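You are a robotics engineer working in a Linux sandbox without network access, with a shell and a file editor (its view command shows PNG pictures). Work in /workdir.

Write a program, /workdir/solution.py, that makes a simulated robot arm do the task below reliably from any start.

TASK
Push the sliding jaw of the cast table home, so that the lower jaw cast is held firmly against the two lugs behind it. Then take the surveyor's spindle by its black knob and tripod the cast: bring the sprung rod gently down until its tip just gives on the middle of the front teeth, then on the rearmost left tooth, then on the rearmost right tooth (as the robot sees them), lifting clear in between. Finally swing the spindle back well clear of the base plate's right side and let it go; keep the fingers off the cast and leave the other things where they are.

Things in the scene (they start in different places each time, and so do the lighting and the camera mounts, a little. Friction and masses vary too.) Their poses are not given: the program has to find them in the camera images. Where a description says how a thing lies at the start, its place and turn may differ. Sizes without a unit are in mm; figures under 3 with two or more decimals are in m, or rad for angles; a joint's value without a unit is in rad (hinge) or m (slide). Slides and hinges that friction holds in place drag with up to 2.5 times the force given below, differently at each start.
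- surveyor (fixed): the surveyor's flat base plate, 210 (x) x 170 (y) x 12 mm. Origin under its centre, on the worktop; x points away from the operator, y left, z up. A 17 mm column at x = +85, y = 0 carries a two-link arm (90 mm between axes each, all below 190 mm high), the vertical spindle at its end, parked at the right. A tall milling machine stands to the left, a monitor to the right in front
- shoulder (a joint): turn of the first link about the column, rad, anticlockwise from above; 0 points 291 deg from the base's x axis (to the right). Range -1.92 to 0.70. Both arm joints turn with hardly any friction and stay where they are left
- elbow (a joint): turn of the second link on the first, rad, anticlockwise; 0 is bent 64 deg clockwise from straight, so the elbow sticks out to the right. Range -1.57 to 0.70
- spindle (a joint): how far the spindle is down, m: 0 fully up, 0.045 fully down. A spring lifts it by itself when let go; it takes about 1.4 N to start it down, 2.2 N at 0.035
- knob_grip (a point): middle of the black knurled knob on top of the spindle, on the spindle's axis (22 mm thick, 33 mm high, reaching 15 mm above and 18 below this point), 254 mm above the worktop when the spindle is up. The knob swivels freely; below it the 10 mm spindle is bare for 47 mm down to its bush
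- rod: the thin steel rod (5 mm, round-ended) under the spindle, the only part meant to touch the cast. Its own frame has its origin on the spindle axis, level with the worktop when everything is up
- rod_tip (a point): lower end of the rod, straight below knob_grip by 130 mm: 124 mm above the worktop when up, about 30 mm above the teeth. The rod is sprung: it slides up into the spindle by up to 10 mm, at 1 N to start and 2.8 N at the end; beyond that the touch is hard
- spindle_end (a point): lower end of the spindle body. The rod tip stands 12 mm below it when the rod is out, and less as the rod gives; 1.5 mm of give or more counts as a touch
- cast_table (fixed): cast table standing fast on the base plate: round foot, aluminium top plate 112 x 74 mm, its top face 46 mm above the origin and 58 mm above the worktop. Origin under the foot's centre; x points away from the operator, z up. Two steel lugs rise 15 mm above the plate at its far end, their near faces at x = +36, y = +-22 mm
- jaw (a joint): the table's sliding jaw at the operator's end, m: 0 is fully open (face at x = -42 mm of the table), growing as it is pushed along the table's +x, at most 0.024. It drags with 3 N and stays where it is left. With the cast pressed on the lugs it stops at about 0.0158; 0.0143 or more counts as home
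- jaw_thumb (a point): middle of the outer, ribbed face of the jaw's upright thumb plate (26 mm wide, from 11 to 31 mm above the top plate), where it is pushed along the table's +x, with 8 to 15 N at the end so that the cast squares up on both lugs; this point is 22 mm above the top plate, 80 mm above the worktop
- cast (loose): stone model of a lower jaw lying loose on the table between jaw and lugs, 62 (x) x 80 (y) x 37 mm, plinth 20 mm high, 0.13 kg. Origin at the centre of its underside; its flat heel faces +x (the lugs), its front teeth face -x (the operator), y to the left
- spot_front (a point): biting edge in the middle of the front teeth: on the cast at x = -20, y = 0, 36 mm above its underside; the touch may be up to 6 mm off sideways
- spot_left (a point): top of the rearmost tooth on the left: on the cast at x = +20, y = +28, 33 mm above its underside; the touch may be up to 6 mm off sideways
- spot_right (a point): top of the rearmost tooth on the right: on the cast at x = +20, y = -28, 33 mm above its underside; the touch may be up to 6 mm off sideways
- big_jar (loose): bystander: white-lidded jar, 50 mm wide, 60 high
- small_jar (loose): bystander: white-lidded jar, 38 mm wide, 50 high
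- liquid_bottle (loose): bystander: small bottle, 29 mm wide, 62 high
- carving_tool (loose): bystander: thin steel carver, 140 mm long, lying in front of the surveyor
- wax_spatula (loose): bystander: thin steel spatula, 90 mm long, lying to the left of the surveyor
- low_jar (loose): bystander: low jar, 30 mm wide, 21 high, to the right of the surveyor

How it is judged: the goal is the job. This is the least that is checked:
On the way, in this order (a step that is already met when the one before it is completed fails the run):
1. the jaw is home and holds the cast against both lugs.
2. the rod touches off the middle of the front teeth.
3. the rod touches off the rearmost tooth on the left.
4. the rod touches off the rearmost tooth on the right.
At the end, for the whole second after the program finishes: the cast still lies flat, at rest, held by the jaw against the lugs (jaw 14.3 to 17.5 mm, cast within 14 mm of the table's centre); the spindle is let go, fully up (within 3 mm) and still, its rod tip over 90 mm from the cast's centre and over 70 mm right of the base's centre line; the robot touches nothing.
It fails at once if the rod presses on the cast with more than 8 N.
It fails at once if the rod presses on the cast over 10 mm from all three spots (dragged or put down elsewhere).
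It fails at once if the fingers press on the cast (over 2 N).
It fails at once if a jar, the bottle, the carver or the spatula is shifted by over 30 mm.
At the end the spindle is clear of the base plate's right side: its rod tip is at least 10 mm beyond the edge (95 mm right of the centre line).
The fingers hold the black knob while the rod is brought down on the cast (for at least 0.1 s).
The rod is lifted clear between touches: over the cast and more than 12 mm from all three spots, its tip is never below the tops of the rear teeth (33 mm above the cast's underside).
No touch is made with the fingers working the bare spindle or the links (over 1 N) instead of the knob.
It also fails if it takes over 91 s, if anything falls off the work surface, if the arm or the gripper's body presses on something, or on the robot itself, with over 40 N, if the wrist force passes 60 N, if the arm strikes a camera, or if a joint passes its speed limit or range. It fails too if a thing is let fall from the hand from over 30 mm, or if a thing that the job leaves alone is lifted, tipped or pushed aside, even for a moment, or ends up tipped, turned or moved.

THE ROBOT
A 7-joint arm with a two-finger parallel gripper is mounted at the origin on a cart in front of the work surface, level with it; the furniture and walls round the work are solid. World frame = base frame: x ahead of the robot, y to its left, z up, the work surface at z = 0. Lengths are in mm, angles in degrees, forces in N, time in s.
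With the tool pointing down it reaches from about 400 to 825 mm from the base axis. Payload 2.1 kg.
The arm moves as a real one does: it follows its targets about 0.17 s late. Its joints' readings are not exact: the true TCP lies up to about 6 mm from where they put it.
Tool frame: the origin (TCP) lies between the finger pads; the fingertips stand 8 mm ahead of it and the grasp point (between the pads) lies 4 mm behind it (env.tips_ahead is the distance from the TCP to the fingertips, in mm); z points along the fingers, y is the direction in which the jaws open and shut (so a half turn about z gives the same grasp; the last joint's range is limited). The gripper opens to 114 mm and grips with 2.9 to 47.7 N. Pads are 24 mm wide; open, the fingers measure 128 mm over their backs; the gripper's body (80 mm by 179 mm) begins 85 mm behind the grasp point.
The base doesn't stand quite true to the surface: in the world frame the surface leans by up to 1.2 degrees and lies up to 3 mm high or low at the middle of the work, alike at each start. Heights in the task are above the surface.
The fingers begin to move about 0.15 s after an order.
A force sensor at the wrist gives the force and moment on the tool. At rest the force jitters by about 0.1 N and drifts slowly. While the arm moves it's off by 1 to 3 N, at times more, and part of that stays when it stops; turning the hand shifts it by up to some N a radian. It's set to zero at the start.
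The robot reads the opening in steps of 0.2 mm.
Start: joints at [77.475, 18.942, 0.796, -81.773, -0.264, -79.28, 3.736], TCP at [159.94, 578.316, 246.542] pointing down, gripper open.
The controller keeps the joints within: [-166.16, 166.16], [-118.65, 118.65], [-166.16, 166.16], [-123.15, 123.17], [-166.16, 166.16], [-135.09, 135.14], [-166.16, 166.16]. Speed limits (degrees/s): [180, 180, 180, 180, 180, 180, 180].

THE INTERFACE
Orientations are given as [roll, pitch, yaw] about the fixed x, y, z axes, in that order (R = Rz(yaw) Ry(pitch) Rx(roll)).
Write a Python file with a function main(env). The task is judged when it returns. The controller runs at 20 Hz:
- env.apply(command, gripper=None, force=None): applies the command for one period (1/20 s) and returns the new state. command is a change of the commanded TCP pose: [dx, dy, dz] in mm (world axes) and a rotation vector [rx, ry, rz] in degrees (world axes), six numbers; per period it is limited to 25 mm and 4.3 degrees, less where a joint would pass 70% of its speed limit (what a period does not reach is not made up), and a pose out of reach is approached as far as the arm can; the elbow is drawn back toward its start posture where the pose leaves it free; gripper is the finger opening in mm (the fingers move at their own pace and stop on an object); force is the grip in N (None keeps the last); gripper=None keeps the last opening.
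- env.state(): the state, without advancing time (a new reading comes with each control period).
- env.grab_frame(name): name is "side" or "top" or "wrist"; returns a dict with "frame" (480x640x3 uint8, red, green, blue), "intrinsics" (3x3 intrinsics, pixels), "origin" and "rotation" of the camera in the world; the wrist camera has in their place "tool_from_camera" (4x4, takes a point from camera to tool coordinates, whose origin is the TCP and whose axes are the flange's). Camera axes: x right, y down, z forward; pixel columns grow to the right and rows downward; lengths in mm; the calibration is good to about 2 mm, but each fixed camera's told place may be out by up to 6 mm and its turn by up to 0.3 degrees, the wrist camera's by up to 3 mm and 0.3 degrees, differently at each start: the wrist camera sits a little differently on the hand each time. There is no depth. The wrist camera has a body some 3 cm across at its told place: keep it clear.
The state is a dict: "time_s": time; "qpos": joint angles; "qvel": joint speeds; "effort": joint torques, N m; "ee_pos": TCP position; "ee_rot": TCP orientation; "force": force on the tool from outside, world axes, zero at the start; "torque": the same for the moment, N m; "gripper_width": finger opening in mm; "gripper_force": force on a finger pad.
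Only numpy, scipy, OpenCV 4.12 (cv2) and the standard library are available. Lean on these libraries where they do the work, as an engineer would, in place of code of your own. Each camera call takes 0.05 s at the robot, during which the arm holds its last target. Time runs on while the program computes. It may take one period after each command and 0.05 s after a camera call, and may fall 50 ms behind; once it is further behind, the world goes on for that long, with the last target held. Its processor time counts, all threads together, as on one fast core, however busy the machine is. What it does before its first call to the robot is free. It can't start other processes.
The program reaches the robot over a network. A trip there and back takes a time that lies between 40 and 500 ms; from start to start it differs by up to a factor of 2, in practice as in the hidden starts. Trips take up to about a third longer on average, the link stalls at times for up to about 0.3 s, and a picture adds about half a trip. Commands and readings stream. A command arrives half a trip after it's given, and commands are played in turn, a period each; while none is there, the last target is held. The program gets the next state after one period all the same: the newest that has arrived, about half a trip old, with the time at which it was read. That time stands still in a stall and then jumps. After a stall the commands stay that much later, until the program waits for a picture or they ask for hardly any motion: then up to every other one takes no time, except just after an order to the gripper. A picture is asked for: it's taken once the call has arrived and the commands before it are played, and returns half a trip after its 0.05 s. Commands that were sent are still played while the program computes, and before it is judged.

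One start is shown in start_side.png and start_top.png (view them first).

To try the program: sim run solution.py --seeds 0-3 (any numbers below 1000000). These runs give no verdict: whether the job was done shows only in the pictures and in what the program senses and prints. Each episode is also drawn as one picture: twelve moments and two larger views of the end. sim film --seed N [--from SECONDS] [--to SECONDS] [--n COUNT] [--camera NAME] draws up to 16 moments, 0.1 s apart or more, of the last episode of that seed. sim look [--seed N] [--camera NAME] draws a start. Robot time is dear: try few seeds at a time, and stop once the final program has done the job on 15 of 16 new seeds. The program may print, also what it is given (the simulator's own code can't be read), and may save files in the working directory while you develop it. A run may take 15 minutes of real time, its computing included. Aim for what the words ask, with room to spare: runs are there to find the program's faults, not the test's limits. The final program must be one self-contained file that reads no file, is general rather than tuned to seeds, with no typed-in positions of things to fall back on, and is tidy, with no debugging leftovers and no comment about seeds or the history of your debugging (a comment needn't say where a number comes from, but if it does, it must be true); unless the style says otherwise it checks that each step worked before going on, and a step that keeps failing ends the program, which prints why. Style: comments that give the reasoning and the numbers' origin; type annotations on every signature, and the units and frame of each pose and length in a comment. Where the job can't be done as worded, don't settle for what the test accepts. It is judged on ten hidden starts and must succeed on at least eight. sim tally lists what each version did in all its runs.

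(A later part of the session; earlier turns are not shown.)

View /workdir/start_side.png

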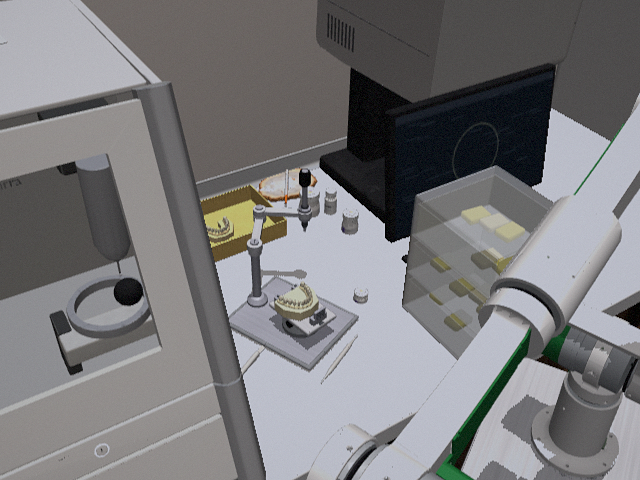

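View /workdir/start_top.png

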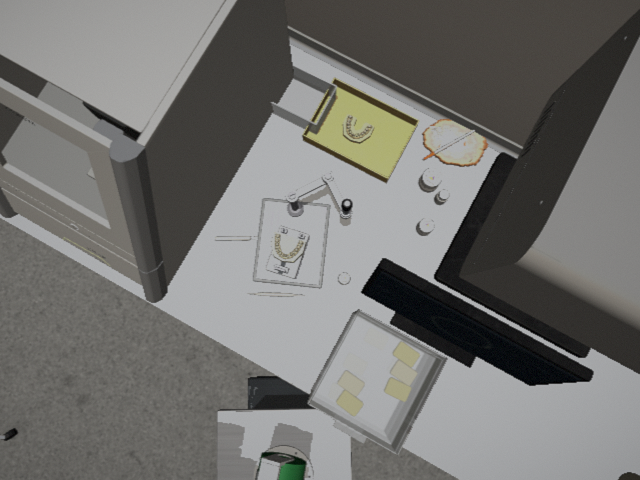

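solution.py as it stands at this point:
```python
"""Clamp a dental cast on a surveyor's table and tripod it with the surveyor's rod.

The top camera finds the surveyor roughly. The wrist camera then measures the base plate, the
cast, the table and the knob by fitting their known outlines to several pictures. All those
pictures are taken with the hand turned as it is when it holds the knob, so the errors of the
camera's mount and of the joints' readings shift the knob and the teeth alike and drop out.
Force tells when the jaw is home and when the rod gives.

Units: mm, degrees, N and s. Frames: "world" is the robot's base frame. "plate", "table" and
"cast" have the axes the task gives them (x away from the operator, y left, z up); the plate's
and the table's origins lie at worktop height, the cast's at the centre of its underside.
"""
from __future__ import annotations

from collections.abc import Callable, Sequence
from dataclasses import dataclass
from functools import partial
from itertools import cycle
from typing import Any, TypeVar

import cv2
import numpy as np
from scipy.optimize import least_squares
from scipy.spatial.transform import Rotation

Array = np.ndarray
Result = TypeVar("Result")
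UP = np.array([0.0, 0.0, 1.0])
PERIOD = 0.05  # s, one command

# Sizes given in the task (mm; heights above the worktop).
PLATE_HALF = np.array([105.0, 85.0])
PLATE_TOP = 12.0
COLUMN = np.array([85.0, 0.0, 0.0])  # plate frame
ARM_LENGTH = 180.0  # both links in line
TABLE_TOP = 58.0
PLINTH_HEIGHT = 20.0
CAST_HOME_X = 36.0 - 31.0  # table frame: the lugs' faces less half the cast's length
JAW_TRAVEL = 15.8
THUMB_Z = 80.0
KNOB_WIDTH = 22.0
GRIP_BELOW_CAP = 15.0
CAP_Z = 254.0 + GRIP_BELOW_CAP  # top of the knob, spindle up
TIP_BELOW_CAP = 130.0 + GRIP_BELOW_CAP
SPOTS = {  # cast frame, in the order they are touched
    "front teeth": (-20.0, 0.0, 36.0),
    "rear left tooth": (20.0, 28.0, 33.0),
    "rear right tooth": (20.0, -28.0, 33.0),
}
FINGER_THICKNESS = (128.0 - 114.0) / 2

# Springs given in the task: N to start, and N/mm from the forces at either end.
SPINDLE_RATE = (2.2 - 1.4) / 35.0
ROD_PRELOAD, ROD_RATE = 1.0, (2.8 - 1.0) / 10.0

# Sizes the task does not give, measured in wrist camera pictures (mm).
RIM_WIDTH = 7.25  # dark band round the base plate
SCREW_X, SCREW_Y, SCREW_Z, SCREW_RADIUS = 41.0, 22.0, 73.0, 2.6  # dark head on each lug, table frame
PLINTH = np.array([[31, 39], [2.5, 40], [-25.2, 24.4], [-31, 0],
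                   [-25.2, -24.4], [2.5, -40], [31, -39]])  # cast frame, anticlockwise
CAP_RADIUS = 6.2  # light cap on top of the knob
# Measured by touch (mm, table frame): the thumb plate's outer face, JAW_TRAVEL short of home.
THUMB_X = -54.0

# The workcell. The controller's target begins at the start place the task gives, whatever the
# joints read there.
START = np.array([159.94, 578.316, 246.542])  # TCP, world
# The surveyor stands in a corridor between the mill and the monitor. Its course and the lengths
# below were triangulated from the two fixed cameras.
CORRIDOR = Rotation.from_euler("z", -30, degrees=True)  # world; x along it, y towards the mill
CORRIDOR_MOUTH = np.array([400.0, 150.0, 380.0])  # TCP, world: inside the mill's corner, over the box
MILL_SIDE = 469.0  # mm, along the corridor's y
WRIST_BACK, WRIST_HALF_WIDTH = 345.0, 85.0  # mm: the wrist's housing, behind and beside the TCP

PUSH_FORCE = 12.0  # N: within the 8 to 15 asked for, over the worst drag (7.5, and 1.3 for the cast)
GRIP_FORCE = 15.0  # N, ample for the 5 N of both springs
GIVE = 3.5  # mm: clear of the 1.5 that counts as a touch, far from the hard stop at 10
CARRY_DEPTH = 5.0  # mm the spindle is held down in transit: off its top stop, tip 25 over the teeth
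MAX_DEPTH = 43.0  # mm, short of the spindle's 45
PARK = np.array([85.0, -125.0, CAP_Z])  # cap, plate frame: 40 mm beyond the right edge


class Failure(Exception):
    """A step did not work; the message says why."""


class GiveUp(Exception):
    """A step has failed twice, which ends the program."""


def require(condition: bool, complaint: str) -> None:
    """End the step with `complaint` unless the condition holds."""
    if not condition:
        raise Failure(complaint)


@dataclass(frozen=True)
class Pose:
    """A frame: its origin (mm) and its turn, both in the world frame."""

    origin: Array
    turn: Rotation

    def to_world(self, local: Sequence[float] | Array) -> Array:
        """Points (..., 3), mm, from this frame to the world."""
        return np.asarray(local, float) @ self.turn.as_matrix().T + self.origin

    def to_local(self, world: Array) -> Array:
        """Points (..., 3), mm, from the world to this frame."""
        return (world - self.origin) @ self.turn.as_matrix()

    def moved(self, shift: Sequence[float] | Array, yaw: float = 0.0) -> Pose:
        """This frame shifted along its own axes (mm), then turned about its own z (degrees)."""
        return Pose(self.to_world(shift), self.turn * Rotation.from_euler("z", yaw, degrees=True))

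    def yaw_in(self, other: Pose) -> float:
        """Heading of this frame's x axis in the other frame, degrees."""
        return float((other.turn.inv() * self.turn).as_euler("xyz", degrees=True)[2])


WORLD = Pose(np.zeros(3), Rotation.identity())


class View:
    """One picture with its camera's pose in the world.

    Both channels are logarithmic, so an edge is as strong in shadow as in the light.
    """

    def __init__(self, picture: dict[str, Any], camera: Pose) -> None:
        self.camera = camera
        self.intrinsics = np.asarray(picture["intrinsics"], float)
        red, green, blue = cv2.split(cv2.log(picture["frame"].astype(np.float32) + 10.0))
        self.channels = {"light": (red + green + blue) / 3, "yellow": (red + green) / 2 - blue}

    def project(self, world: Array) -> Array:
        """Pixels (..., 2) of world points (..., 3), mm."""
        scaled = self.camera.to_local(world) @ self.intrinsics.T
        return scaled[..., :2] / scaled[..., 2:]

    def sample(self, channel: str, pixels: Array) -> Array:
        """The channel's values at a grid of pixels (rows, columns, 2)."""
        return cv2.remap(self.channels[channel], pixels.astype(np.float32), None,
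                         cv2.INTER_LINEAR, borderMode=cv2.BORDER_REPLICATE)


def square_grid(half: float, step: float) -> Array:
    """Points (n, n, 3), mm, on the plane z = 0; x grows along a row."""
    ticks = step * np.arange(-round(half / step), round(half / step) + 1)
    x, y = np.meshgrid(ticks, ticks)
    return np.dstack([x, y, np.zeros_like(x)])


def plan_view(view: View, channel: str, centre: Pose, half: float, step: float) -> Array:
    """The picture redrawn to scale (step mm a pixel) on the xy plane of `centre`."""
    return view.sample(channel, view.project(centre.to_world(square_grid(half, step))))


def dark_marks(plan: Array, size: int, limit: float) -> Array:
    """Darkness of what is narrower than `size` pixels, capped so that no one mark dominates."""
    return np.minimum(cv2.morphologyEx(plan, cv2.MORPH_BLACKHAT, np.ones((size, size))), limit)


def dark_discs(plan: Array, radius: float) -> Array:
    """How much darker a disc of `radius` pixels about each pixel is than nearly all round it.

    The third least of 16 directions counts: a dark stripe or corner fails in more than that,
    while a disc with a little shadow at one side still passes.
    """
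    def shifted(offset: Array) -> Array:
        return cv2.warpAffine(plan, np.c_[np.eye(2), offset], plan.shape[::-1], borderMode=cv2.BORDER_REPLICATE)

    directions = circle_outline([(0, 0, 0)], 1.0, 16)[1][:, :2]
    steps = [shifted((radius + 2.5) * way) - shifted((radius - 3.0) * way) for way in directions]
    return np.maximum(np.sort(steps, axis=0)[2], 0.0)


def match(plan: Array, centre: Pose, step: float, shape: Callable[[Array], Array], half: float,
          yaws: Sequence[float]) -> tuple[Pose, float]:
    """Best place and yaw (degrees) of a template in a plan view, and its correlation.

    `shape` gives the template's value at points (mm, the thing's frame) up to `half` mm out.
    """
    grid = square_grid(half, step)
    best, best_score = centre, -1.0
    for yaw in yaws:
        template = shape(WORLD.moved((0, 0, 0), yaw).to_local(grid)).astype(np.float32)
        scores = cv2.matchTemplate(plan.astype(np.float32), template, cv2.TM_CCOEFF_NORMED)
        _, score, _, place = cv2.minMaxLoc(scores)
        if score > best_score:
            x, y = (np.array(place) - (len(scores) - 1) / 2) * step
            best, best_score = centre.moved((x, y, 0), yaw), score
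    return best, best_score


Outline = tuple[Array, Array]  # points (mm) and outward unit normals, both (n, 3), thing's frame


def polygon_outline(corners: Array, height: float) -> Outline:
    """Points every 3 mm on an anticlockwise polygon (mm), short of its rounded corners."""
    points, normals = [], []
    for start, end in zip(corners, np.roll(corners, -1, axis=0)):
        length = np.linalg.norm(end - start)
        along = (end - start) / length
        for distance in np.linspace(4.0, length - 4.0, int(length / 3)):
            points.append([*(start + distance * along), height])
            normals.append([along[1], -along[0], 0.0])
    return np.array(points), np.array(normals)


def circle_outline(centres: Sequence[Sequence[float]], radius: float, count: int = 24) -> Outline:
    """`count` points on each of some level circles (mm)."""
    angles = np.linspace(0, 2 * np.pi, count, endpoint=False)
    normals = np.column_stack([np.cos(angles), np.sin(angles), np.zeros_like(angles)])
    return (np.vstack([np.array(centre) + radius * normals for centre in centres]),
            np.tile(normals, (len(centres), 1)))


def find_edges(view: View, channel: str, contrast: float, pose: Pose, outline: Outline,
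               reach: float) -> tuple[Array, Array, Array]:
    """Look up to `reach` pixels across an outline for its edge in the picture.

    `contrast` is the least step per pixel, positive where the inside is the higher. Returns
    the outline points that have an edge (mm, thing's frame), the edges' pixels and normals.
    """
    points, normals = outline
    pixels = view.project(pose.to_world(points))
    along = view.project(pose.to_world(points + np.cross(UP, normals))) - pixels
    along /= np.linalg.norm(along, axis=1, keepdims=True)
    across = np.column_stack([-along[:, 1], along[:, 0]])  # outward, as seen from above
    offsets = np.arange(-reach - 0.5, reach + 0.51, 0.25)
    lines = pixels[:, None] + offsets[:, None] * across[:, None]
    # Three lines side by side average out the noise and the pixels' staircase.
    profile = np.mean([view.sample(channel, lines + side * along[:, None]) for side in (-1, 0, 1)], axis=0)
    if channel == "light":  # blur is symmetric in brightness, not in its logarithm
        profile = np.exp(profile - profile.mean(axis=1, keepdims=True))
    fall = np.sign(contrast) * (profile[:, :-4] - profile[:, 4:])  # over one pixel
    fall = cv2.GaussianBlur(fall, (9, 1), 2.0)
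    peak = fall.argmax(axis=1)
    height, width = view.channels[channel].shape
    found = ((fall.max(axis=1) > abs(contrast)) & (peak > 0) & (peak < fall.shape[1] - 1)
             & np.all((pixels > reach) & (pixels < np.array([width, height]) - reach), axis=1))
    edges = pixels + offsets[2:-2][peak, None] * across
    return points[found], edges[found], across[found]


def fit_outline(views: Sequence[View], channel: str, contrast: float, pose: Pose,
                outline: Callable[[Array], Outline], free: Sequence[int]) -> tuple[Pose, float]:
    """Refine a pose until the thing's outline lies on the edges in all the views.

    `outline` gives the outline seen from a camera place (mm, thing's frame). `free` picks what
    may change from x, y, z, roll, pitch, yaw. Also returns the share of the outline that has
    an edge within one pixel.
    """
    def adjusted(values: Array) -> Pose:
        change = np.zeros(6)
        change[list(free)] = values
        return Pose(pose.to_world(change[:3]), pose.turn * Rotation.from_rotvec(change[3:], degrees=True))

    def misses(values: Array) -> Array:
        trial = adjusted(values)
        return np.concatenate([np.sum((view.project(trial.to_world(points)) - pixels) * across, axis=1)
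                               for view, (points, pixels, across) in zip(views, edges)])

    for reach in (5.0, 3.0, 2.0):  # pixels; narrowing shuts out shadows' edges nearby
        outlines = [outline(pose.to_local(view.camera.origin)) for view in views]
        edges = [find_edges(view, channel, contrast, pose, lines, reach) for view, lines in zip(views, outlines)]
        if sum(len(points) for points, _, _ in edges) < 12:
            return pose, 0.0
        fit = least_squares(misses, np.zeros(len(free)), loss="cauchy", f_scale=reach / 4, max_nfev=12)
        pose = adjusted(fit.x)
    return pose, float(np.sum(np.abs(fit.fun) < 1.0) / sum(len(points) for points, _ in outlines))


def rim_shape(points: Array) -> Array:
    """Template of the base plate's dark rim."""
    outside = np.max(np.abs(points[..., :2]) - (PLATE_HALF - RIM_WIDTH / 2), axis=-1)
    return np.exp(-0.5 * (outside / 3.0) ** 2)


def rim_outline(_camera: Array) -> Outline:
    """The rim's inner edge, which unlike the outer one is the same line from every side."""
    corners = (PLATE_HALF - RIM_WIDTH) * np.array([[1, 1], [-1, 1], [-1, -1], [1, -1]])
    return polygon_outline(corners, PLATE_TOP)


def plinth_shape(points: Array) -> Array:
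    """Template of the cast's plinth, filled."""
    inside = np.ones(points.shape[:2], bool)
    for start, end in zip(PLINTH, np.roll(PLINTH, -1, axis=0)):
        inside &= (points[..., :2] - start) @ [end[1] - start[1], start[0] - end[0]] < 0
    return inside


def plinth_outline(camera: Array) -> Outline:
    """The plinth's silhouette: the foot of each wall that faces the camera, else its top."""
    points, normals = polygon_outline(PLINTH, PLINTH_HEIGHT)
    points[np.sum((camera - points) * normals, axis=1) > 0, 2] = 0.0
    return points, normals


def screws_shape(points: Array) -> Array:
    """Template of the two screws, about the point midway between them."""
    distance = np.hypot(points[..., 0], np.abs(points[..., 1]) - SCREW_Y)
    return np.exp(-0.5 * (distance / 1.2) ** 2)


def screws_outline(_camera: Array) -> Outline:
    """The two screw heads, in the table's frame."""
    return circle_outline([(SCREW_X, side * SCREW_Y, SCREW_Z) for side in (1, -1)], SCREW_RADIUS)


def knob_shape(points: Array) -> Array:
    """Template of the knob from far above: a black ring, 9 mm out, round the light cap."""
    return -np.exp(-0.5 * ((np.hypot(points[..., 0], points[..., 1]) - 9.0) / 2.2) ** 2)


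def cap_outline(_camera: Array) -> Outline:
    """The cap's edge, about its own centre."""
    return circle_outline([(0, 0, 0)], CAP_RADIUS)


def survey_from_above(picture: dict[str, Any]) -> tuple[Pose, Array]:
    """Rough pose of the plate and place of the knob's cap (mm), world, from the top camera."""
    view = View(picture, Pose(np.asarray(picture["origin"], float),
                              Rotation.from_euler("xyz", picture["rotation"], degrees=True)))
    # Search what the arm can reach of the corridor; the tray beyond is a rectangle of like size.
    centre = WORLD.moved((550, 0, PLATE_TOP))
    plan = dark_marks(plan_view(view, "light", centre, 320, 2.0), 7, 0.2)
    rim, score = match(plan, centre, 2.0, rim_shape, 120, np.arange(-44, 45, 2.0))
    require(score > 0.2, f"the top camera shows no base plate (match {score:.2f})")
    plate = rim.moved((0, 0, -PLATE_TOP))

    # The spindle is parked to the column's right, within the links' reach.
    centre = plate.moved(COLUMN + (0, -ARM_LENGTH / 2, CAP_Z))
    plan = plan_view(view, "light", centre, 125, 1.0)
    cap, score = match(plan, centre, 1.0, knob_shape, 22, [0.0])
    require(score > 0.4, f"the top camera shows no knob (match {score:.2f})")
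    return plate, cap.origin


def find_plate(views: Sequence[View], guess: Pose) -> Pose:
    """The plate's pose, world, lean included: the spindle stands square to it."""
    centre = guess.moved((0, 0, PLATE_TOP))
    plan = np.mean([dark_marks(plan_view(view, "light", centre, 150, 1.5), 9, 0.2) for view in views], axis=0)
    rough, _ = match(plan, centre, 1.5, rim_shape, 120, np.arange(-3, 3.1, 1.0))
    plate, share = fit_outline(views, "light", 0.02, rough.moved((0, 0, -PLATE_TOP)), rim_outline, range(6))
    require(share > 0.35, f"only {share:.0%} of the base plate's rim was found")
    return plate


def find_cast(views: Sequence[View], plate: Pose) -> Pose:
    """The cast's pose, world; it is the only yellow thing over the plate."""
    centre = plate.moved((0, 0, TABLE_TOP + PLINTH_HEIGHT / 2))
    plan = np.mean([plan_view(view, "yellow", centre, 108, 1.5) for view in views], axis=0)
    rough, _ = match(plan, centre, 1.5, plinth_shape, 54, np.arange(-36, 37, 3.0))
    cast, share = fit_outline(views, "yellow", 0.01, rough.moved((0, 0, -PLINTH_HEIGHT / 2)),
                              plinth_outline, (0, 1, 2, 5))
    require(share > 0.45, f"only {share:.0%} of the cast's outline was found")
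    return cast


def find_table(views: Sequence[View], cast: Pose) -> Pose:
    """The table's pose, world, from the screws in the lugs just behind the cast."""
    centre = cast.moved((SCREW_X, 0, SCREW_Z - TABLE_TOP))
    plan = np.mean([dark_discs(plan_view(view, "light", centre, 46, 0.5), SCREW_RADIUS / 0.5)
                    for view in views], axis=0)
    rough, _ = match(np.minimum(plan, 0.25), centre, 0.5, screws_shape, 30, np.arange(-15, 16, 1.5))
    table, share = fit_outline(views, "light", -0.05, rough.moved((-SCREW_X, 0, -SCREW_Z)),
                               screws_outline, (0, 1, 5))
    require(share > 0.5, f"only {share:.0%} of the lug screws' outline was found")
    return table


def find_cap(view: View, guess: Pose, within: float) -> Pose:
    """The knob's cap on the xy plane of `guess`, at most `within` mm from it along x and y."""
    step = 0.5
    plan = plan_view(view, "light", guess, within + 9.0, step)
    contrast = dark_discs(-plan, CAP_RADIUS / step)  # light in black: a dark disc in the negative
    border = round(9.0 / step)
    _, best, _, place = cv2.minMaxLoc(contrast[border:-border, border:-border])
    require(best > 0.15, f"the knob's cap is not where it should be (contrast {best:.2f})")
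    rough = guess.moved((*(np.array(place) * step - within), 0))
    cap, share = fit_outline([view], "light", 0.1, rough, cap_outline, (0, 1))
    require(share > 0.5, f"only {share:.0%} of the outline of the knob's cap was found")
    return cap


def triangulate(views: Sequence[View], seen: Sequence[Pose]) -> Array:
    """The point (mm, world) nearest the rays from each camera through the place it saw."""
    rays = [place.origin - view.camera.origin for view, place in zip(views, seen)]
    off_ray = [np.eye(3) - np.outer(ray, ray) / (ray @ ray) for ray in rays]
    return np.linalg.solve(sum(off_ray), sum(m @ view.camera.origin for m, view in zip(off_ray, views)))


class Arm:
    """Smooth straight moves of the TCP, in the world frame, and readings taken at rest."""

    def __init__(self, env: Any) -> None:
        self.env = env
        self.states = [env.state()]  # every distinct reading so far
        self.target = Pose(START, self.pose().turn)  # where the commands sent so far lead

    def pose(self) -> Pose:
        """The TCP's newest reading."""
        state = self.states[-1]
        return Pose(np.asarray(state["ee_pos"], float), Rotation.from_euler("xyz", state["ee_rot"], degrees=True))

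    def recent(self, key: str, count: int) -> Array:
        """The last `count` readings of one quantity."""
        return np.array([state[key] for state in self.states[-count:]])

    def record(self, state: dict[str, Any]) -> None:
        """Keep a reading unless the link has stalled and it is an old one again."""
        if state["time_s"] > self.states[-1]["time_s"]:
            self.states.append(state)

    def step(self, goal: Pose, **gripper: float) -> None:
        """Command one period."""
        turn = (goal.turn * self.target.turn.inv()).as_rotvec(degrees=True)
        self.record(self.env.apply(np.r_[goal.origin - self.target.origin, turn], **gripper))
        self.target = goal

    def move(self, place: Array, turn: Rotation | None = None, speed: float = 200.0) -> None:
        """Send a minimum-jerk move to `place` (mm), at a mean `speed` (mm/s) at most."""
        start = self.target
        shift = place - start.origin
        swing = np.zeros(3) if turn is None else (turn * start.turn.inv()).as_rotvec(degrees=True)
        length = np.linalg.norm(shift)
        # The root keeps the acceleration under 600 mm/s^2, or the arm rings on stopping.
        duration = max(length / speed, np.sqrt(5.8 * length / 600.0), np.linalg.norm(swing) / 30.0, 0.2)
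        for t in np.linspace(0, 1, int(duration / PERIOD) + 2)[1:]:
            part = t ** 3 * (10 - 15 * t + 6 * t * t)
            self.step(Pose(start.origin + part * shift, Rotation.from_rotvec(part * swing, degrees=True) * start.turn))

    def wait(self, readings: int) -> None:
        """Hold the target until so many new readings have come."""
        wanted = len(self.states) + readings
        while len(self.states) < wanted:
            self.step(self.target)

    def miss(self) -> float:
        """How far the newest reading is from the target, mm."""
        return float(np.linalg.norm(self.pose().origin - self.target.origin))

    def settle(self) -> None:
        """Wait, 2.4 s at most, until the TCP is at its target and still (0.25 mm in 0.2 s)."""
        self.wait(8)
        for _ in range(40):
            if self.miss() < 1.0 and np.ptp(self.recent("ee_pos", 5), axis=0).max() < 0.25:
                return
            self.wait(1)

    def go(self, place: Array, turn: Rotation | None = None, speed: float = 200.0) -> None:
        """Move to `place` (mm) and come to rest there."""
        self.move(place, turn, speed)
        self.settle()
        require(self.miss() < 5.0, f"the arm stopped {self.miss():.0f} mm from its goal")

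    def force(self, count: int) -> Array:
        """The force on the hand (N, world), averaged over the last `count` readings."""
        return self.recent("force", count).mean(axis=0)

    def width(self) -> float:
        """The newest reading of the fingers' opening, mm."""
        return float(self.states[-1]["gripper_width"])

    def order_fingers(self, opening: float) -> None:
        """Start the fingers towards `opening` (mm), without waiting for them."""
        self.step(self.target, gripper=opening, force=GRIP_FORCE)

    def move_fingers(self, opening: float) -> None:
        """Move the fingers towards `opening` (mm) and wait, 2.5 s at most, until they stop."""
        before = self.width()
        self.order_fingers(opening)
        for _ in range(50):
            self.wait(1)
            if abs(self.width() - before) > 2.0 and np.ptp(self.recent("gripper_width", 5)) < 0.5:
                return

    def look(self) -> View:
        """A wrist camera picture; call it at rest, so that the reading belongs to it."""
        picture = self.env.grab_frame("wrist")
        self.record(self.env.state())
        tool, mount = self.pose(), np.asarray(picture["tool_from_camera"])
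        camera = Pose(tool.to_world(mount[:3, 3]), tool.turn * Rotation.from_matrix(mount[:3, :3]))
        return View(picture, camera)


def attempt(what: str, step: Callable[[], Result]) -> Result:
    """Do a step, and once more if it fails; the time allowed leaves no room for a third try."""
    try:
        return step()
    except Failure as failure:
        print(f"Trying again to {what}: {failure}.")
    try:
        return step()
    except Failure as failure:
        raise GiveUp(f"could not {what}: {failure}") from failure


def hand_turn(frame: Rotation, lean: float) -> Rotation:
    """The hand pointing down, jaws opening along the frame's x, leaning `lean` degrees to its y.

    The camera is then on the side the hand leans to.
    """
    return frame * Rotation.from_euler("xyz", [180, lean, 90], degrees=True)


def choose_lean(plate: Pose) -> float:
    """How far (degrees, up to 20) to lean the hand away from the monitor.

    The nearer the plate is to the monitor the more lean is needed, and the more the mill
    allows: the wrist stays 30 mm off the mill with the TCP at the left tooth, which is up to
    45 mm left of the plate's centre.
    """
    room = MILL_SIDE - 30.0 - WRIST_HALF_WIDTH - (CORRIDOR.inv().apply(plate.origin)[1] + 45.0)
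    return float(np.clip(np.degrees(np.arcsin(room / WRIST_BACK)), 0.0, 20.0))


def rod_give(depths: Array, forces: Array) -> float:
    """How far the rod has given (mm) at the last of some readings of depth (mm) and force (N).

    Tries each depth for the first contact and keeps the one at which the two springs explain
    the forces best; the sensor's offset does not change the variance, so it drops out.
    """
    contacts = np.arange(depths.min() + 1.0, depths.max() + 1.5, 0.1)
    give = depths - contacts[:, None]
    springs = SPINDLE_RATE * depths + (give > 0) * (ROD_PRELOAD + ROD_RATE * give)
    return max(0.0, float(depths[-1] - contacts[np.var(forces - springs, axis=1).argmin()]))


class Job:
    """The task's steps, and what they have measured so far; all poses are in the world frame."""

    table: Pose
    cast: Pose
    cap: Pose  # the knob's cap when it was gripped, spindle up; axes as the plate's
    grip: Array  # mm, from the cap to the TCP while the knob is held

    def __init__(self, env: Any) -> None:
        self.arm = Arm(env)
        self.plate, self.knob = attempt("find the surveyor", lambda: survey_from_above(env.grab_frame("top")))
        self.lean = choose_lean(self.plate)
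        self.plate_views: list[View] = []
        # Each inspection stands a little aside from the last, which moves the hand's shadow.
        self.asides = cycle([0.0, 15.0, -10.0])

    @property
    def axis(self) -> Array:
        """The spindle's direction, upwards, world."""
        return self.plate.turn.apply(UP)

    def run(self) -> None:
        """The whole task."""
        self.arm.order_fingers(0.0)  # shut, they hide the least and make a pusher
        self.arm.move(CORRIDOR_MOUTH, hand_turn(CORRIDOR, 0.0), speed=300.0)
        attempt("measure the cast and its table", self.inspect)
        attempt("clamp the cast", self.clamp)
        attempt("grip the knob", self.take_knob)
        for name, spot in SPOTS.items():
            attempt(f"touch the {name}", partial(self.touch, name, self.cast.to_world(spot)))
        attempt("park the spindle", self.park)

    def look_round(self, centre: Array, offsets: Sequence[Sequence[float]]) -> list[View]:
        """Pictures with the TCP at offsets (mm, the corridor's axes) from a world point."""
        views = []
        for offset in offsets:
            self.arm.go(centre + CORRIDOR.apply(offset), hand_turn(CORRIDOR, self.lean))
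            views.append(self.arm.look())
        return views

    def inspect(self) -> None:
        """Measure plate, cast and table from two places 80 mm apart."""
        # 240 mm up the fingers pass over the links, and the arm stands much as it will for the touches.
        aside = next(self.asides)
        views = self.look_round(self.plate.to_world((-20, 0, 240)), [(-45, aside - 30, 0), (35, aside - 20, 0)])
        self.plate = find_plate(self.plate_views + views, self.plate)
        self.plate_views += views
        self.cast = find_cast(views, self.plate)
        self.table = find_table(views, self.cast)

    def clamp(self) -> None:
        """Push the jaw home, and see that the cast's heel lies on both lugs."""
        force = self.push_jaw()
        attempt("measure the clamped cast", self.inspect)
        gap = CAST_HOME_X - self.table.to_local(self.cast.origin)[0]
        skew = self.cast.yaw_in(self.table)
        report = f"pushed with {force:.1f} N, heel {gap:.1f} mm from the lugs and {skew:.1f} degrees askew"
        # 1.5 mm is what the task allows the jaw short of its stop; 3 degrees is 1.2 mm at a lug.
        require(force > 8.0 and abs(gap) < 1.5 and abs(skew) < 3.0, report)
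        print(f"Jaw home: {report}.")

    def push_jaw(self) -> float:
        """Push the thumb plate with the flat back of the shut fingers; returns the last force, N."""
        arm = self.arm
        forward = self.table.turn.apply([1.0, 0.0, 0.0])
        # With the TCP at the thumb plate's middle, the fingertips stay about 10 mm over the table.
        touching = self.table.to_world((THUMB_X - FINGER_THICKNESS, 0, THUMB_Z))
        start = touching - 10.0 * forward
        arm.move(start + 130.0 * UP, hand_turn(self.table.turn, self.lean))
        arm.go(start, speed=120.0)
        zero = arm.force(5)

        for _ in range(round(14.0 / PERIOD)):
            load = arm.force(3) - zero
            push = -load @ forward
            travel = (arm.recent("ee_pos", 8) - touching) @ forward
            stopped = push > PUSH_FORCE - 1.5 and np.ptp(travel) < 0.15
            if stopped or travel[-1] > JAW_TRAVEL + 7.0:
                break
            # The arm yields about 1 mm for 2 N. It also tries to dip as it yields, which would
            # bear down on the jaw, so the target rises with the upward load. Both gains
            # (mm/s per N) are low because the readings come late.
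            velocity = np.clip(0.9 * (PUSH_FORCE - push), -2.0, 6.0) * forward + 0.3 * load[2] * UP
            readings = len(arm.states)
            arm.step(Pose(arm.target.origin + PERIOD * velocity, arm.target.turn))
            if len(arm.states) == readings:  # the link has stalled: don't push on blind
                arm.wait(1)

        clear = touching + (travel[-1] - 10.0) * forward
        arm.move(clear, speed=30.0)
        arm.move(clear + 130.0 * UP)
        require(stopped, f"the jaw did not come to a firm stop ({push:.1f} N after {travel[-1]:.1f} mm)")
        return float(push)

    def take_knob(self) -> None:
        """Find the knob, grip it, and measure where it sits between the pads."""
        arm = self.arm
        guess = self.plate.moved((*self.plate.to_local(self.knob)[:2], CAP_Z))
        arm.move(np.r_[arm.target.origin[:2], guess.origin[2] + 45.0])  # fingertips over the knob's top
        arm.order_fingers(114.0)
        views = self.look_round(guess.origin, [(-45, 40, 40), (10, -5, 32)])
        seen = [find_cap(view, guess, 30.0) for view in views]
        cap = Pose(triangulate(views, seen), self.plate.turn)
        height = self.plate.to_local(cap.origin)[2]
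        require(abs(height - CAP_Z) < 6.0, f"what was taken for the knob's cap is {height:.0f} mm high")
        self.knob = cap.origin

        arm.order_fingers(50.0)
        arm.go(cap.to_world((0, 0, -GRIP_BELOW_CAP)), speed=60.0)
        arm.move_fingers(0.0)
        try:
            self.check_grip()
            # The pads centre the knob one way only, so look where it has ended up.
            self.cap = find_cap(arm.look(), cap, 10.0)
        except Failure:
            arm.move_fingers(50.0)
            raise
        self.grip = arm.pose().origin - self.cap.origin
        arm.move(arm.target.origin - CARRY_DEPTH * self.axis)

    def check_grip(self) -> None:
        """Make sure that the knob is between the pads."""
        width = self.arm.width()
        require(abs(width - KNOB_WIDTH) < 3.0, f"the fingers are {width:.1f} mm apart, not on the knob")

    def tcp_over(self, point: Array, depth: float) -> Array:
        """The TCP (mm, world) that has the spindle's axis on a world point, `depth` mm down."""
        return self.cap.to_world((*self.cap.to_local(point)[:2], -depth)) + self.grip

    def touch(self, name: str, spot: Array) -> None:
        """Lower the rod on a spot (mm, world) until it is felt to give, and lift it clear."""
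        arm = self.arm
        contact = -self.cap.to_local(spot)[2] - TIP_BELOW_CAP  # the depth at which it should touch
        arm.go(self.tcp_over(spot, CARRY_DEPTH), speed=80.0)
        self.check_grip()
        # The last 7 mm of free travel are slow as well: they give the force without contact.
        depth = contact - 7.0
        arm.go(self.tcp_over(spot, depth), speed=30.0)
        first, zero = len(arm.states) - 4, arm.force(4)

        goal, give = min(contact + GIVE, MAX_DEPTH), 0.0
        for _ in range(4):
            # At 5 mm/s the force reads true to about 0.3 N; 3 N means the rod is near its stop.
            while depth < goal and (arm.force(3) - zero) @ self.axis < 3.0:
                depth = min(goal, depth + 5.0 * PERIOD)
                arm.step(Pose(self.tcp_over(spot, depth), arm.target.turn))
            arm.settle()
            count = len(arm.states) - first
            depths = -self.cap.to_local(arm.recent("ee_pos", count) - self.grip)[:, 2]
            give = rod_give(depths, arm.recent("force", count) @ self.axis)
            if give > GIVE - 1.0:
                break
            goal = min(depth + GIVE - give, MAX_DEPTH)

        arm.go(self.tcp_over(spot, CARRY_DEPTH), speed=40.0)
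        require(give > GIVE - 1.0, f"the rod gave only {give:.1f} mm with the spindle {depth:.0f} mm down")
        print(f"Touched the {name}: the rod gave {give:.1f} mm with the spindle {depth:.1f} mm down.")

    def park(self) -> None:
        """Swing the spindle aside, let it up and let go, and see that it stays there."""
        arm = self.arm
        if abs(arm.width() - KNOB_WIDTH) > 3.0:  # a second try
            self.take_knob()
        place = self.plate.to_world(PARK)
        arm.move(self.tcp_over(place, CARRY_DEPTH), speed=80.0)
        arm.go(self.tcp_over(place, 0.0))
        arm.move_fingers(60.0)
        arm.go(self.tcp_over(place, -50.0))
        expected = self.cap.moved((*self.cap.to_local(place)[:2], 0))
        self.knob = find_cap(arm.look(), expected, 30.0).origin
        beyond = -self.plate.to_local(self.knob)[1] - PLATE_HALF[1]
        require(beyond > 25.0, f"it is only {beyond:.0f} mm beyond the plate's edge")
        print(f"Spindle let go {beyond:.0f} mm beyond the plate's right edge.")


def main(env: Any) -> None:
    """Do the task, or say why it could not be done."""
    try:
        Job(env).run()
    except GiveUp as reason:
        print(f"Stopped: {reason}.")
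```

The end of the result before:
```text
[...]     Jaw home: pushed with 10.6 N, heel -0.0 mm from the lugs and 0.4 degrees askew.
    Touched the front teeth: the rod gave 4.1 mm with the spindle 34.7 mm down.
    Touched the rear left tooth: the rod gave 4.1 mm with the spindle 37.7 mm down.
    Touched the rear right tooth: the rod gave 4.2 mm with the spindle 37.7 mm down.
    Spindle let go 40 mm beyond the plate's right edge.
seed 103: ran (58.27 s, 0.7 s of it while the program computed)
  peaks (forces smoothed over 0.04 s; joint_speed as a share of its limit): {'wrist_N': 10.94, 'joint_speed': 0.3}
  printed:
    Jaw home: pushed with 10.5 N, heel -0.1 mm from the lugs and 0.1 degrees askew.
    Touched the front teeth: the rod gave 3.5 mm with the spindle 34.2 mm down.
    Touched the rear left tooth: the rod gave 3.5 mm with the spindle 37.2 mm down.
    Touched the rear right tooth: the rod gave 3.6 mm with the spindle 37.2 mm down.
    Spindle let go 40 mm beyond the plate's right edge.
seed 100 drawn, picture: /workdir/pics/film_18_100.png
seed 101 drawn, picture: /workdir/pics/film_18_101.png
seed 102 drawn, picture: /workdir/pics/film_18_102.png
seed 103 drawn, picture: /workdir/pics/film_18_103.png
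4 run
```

```bash
cd /workdir; python3 - <<'E'
s=open('solution.py').read()
def r(a,b):
    global s
    assert a in s,a
    s=s.replace(a,b)
r("the teeth alike and drop out.","the teeth alike and mostly cancel.")
r("""        edges = [find_edges(view, channel, contrast, pose, lines, reach) for view, lines in zip(views, outlines)]""","""        edges = [find_edges(view, channel, contrast, pose, lines, reach)
                 for view, lines in zip(views, outlines)]""")
r("""        return Pose(np.asarray(state["ee_pos"], float), Rotation""","""        return Pose(np.asarray(state["ee_pos"], float),
                    Rotation""")
r("""            self.step(Pose(start.origin + part * shift, Rotation""","""            self.step(Pose(start.origin + part * shift,
                           Rotation""")
r("Do a step, and once more if it fails; the time allowed leaves no room for a third try.","Do a step, and once more if it fails; a clean run takes some 60 of the 91 s allowed.")
r("# Springs given in the task: N to start, and N/mm from the forces at either end.\nSPINDLE_RATE = (2.2 - 1.4) / 35.0\nROD_PRELOAD, ROD_RATE = 1.0, (2.8 - 1.0) / 10.0","# The springs, from the forces the task gives at either end of their travel.\nSPINDLE_RATE = (2.2 - 1.4) / 35.0  # N/mm\nROD_PRELOAD, ROD_RATE = 1.0, (2.8 - 1.0) / 10.0  # N, N/mm")
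open('solution.py','w').write(s)
E
sed -n 322,418p solution.py; sim run solution.py --seeds 200-203
```

View /workdir/pics/film_18_103.png

```text


def survey_from_above(picture: dict[str, Any]) -> tuple[Pose, Array]:
    """Rough pose of the plate and place of the knob's cap (mm), world, from the top camera."""
    view = View(picture, Pose(np.asarray(picture["origin"], float),
                              Rotation.from_euler("xyz", picture["rotation"], degrees=True)))
    # Search what the arm can reach of the corridor; the tray beyond is a rectangle of like size.
    centre = WORLD.moved((550, 0, PLATE_TOP))
    plan = dark_marks(plan_view(view, "light", centre, 320, 2.0), 7, 0.2)
    rim, score = match(plan, centre, 2.0, rim_shape, 120, np.arange(-44, 45, 2.0))
    require(score > 0.2, f"the top camera shows no base plate (match {score:.2f})")
    plate = rim.moved((0, 0, -PLATE_TOP))

    # The spindle is parked to the column's right, within the links' reach.
    centre = plate.moved(COLUMN + (0, -ARM_LENGTH / 2, CAP_Z))
    plan = plan_view(view, "light", centre, 125, 1.0)
    cap, score = match(plan, centre, 1.0, knob_shape, 22, [0.0])
    require(score > 0.4, f"the top camera shows no knob (match {score:.2f})")
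    return plate, cap.origin


def find_plate(views: Sequence[View], guess: Pose) -> Pose:
    """The plate's pose, world, lean included: the spindle stands square to it."""
    centre = guess.moved((0, 0, PLATE_TOP))
    plan = np.mean([dark_marks(plan_view(view, "light", centre, 150, 1.5), 9, 0.2) for view in views], axis=0)
    rough, _ = match(plan, centre, 1.5, rim_shape, 120, np.arange(-3, 3.1, 1.0))
    plate, share = fit_outline(views, "light", 0.02, rough.moved((0, 0, -PLATE_TOP)), rim_outline, range(6))
    require(share > 0.35, f"only {share:.0%} of the base plate's rim was found")
    return plate


def find_cast(views: Sequence[View], plate: Pose) -> Pose:
    """The cast's pose, world; it is the only yellow thing over the plate."""
    centre = plate.moved((0, 0, TABLE_TOP + PLINTH_HEIGHT / 2))
    plan = np.mean([plan_view(view, "yellow", centre, 108, 1.5) for view in views], axis=0)
    rough, _ = match(plan, centre, 1.5, plinth_shape, 54, np.arange(-36, 37, 3.0))
    cast, share = fit_outline(views, "yellow", 0.01, rough.moved((0, 0, -PLINTH_HEIGHT / 2)),
                              plinth_outline, (0, 1, 2, 5))
    require(share > 0.45, f"only {share:.0%} of the cast's outline was found")
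    return cast


def find_table(views: Sequence[View], cast: Pose) -> Pose:
    """The table's pose, world, from the screws in the lugs just behind the cast."""
    centre = cast.moved((SCREW_X, 0, SCREW_Z - TABLE_TOP))
    plan = np.mean([dark_discs(plan_view(view, "light", centre, 46, 0.5), SCREW_RADIUS / 0.5)
                    for view in views], axis=0)
    rough, _ = match(np.minimum(plan, 0.25), centre, 0.5, screws_shape, 30, np.arange(-15, 16, 1.5))
    table, share = fit_outline(views, "light", -0.05, rough.moved((-SCREW_X, 0, -SCREW_Z)),
                               screws_outline, (0, 1, 5))
    require(share > 0.5, f"only {share:.0%} of the lug screws' outline was found")
    return table


def find_cap(view: View, guess: Pose, within: float) -> Pose:
    """The knob's cap on the xy plane of `guess`, at most `within` mm from it along x and y."""
    step = 0.5
    plan = plan_view(view, "light", guess, within + 9.0, step)
    contrast = dark_discs(-plan, CAP_RADIUS / step)  # light in black: a dark disc in the negative
    border = round(9.0 / step)
    _, best, _, place = cv2.minMaxLoc(contrast[border:-border, border:-border])
    require(best > 0.15, f"the knob's cap is not where it should be (contrast {best:.2f})")
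    rough = guess.moved((*(np.array(place) * step - within), 0))
    cap, share = fit_outline([view], "light", 0.1, rough, cap_outline, (0, 1))
    require(share > 0.5, f"only {share:.0%} of the outline of the knob's cap was found")
    return cap


def triangulate(views: Sequence[View], seen: Sequence[Pose]) -> Array:
    """The point (mm, world) nearest the rays from each camera through the place it saw."""
    rays = [place.origin - view.camera.origin for view, place in zip(views, seen)]
    off_ray = [np.eye(3) - np.outer(ray, ray) / (ray @ ray) for ray in rays]
    return np.linalg.solve(sum(off_ray), sum(m @ view.camera.origin for m, view in zip(off_ray, views)))


class Arm:
    """Smooth straight moves of the TCP, in the world frame, and readings taken at rest."""

    def __init__(self, env: Any) -> None:
        self.env = env
        self.states = [env.state()]  # every distinct reading so far
        self.target = Pose(START, self.pose().turn)  # where the commands sent so far lead

    def pose(self) -> Pose:
        """The TCP's newest reading."""
        state = self.states[-1]
        return Pose(np.asarray(state["ee_pos"], float),
                    Rotation.from_euler("xyz", state["ee_rot"], degrees=True))

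    def recent(self, key: str, count: int) -> Array:
        """The last `count` readings of one quantity."""
        return np.array([state[key] for state in self.states[-count:]])

    def record(self, state: dict[str, Any]) -> None:
        """Keep a reading unless the link has stalled and it is an old one again."""
        if state["time_s"] > self.states[-1]["time_s"]:
            self.states.append(state)
seed 200: ran (58.22 s, 0.97 s of it while the program computed)
  peaks (forces smoothed over 0.04 s; joint_speed as a share of its limit): {'wrist_N': 11.24, 'joint_speed': 0.19}
  printed:
    Jaw home: pushed with 10.6 N, heel -0.2 mm from the lugs and 0.1 degrees askew.
    Touched the front teeth: the rod gave 3.8 mm with the spindle 35.0 mm down.
    Touched the rear left tooth: the rod gave 4.1 mm with the spindle 38.0 mm down.
    Touched the rear right tooth: the rod gave 4.0 mm with the spindle 38.0 mm down.
    Spindle let go 40 mm beyond the plate's right edge.
seed 201: ran (58.95 s, 0.86 s of it while the program computed)
  peaks (forces smoothed over 0.04 s; joint_speed as a share of its limit): {'wrist_N': 11.55, 'joint_speed': 0.23}
  printed:
    Jaw home: pushed with 10.6 N, heel -0.2 mm from the lugs and 0.5 degrees askew.
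    Touched the front teeth: the rod gave 4.1 mm with the spindle 33.5 mm down.
    Touched the rear left tooth: the rod gave 4.2 mm with the spindle 36.5 mm down.
    Touched the rear right tooth: the rod gave 3.7 mm with the spindle 36.5 mm down.
    Spindle let go 40 mm beyond the plate's right edge.
seed 202: ran (57.76 s, 0.8 s of it while the program computed)
  peaks (forces smoothed over 0.04 s; joint_speed as a share of its limit): {'wrist_N': 11.25, 'joint_speed': 0.29}
  printed:
    Jaw home: pushed with 10.6 N, heel 0.0 mm from the lugs and 0.3 degrees askew.
    Touched the front teeth: the rod gave 3.8 mm with the spindle 33.9 mm down.
    Touched the rear left tooth: the rod gave 3.8 mm with the spindle 36.9 mm down.
    Touched the rear right tooth: the rod gave 3.6 mm with the spindle 36.9 mm down.
    Spindle let go 40 mm beyond the plate's right edge.
seed 203: ran (59.07 s, 0.83 s of it while the program computed)
  peaks (forces smoothed over 0.04 s; joint_speed as a share of its limit): {'wrist_N': 11.39, 'joint_speed': 0.24}
  printed:
    Jaw home: pushed with 10.6 N, heel -0.2 mm from the lugs and -0.2 degrees askew.
    Touched the front teeth: the rod gave 3.5 mm with the spindle 34.1 mm down.
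    Touched the rear left tooth: the rod gave 2.5 mm with the spindle 36.1 mm down.
    Touched the rear right tooth: the rod gave 3.6 mm with the spindle 37.1 mm down.
    Spindle let go 40 mm beyond the plate's right edge.
seed 200 drawn, picture: /workdir/pics/film_22_200.png
seed 201 drawn, picture: /workdir/pics/film_22_201.png
seed 202 drawn, picture: /workdir/pics/film_22_202.png
seed 203 drawn, picture: /workdir/pics/film_22_203.png
4 run
```

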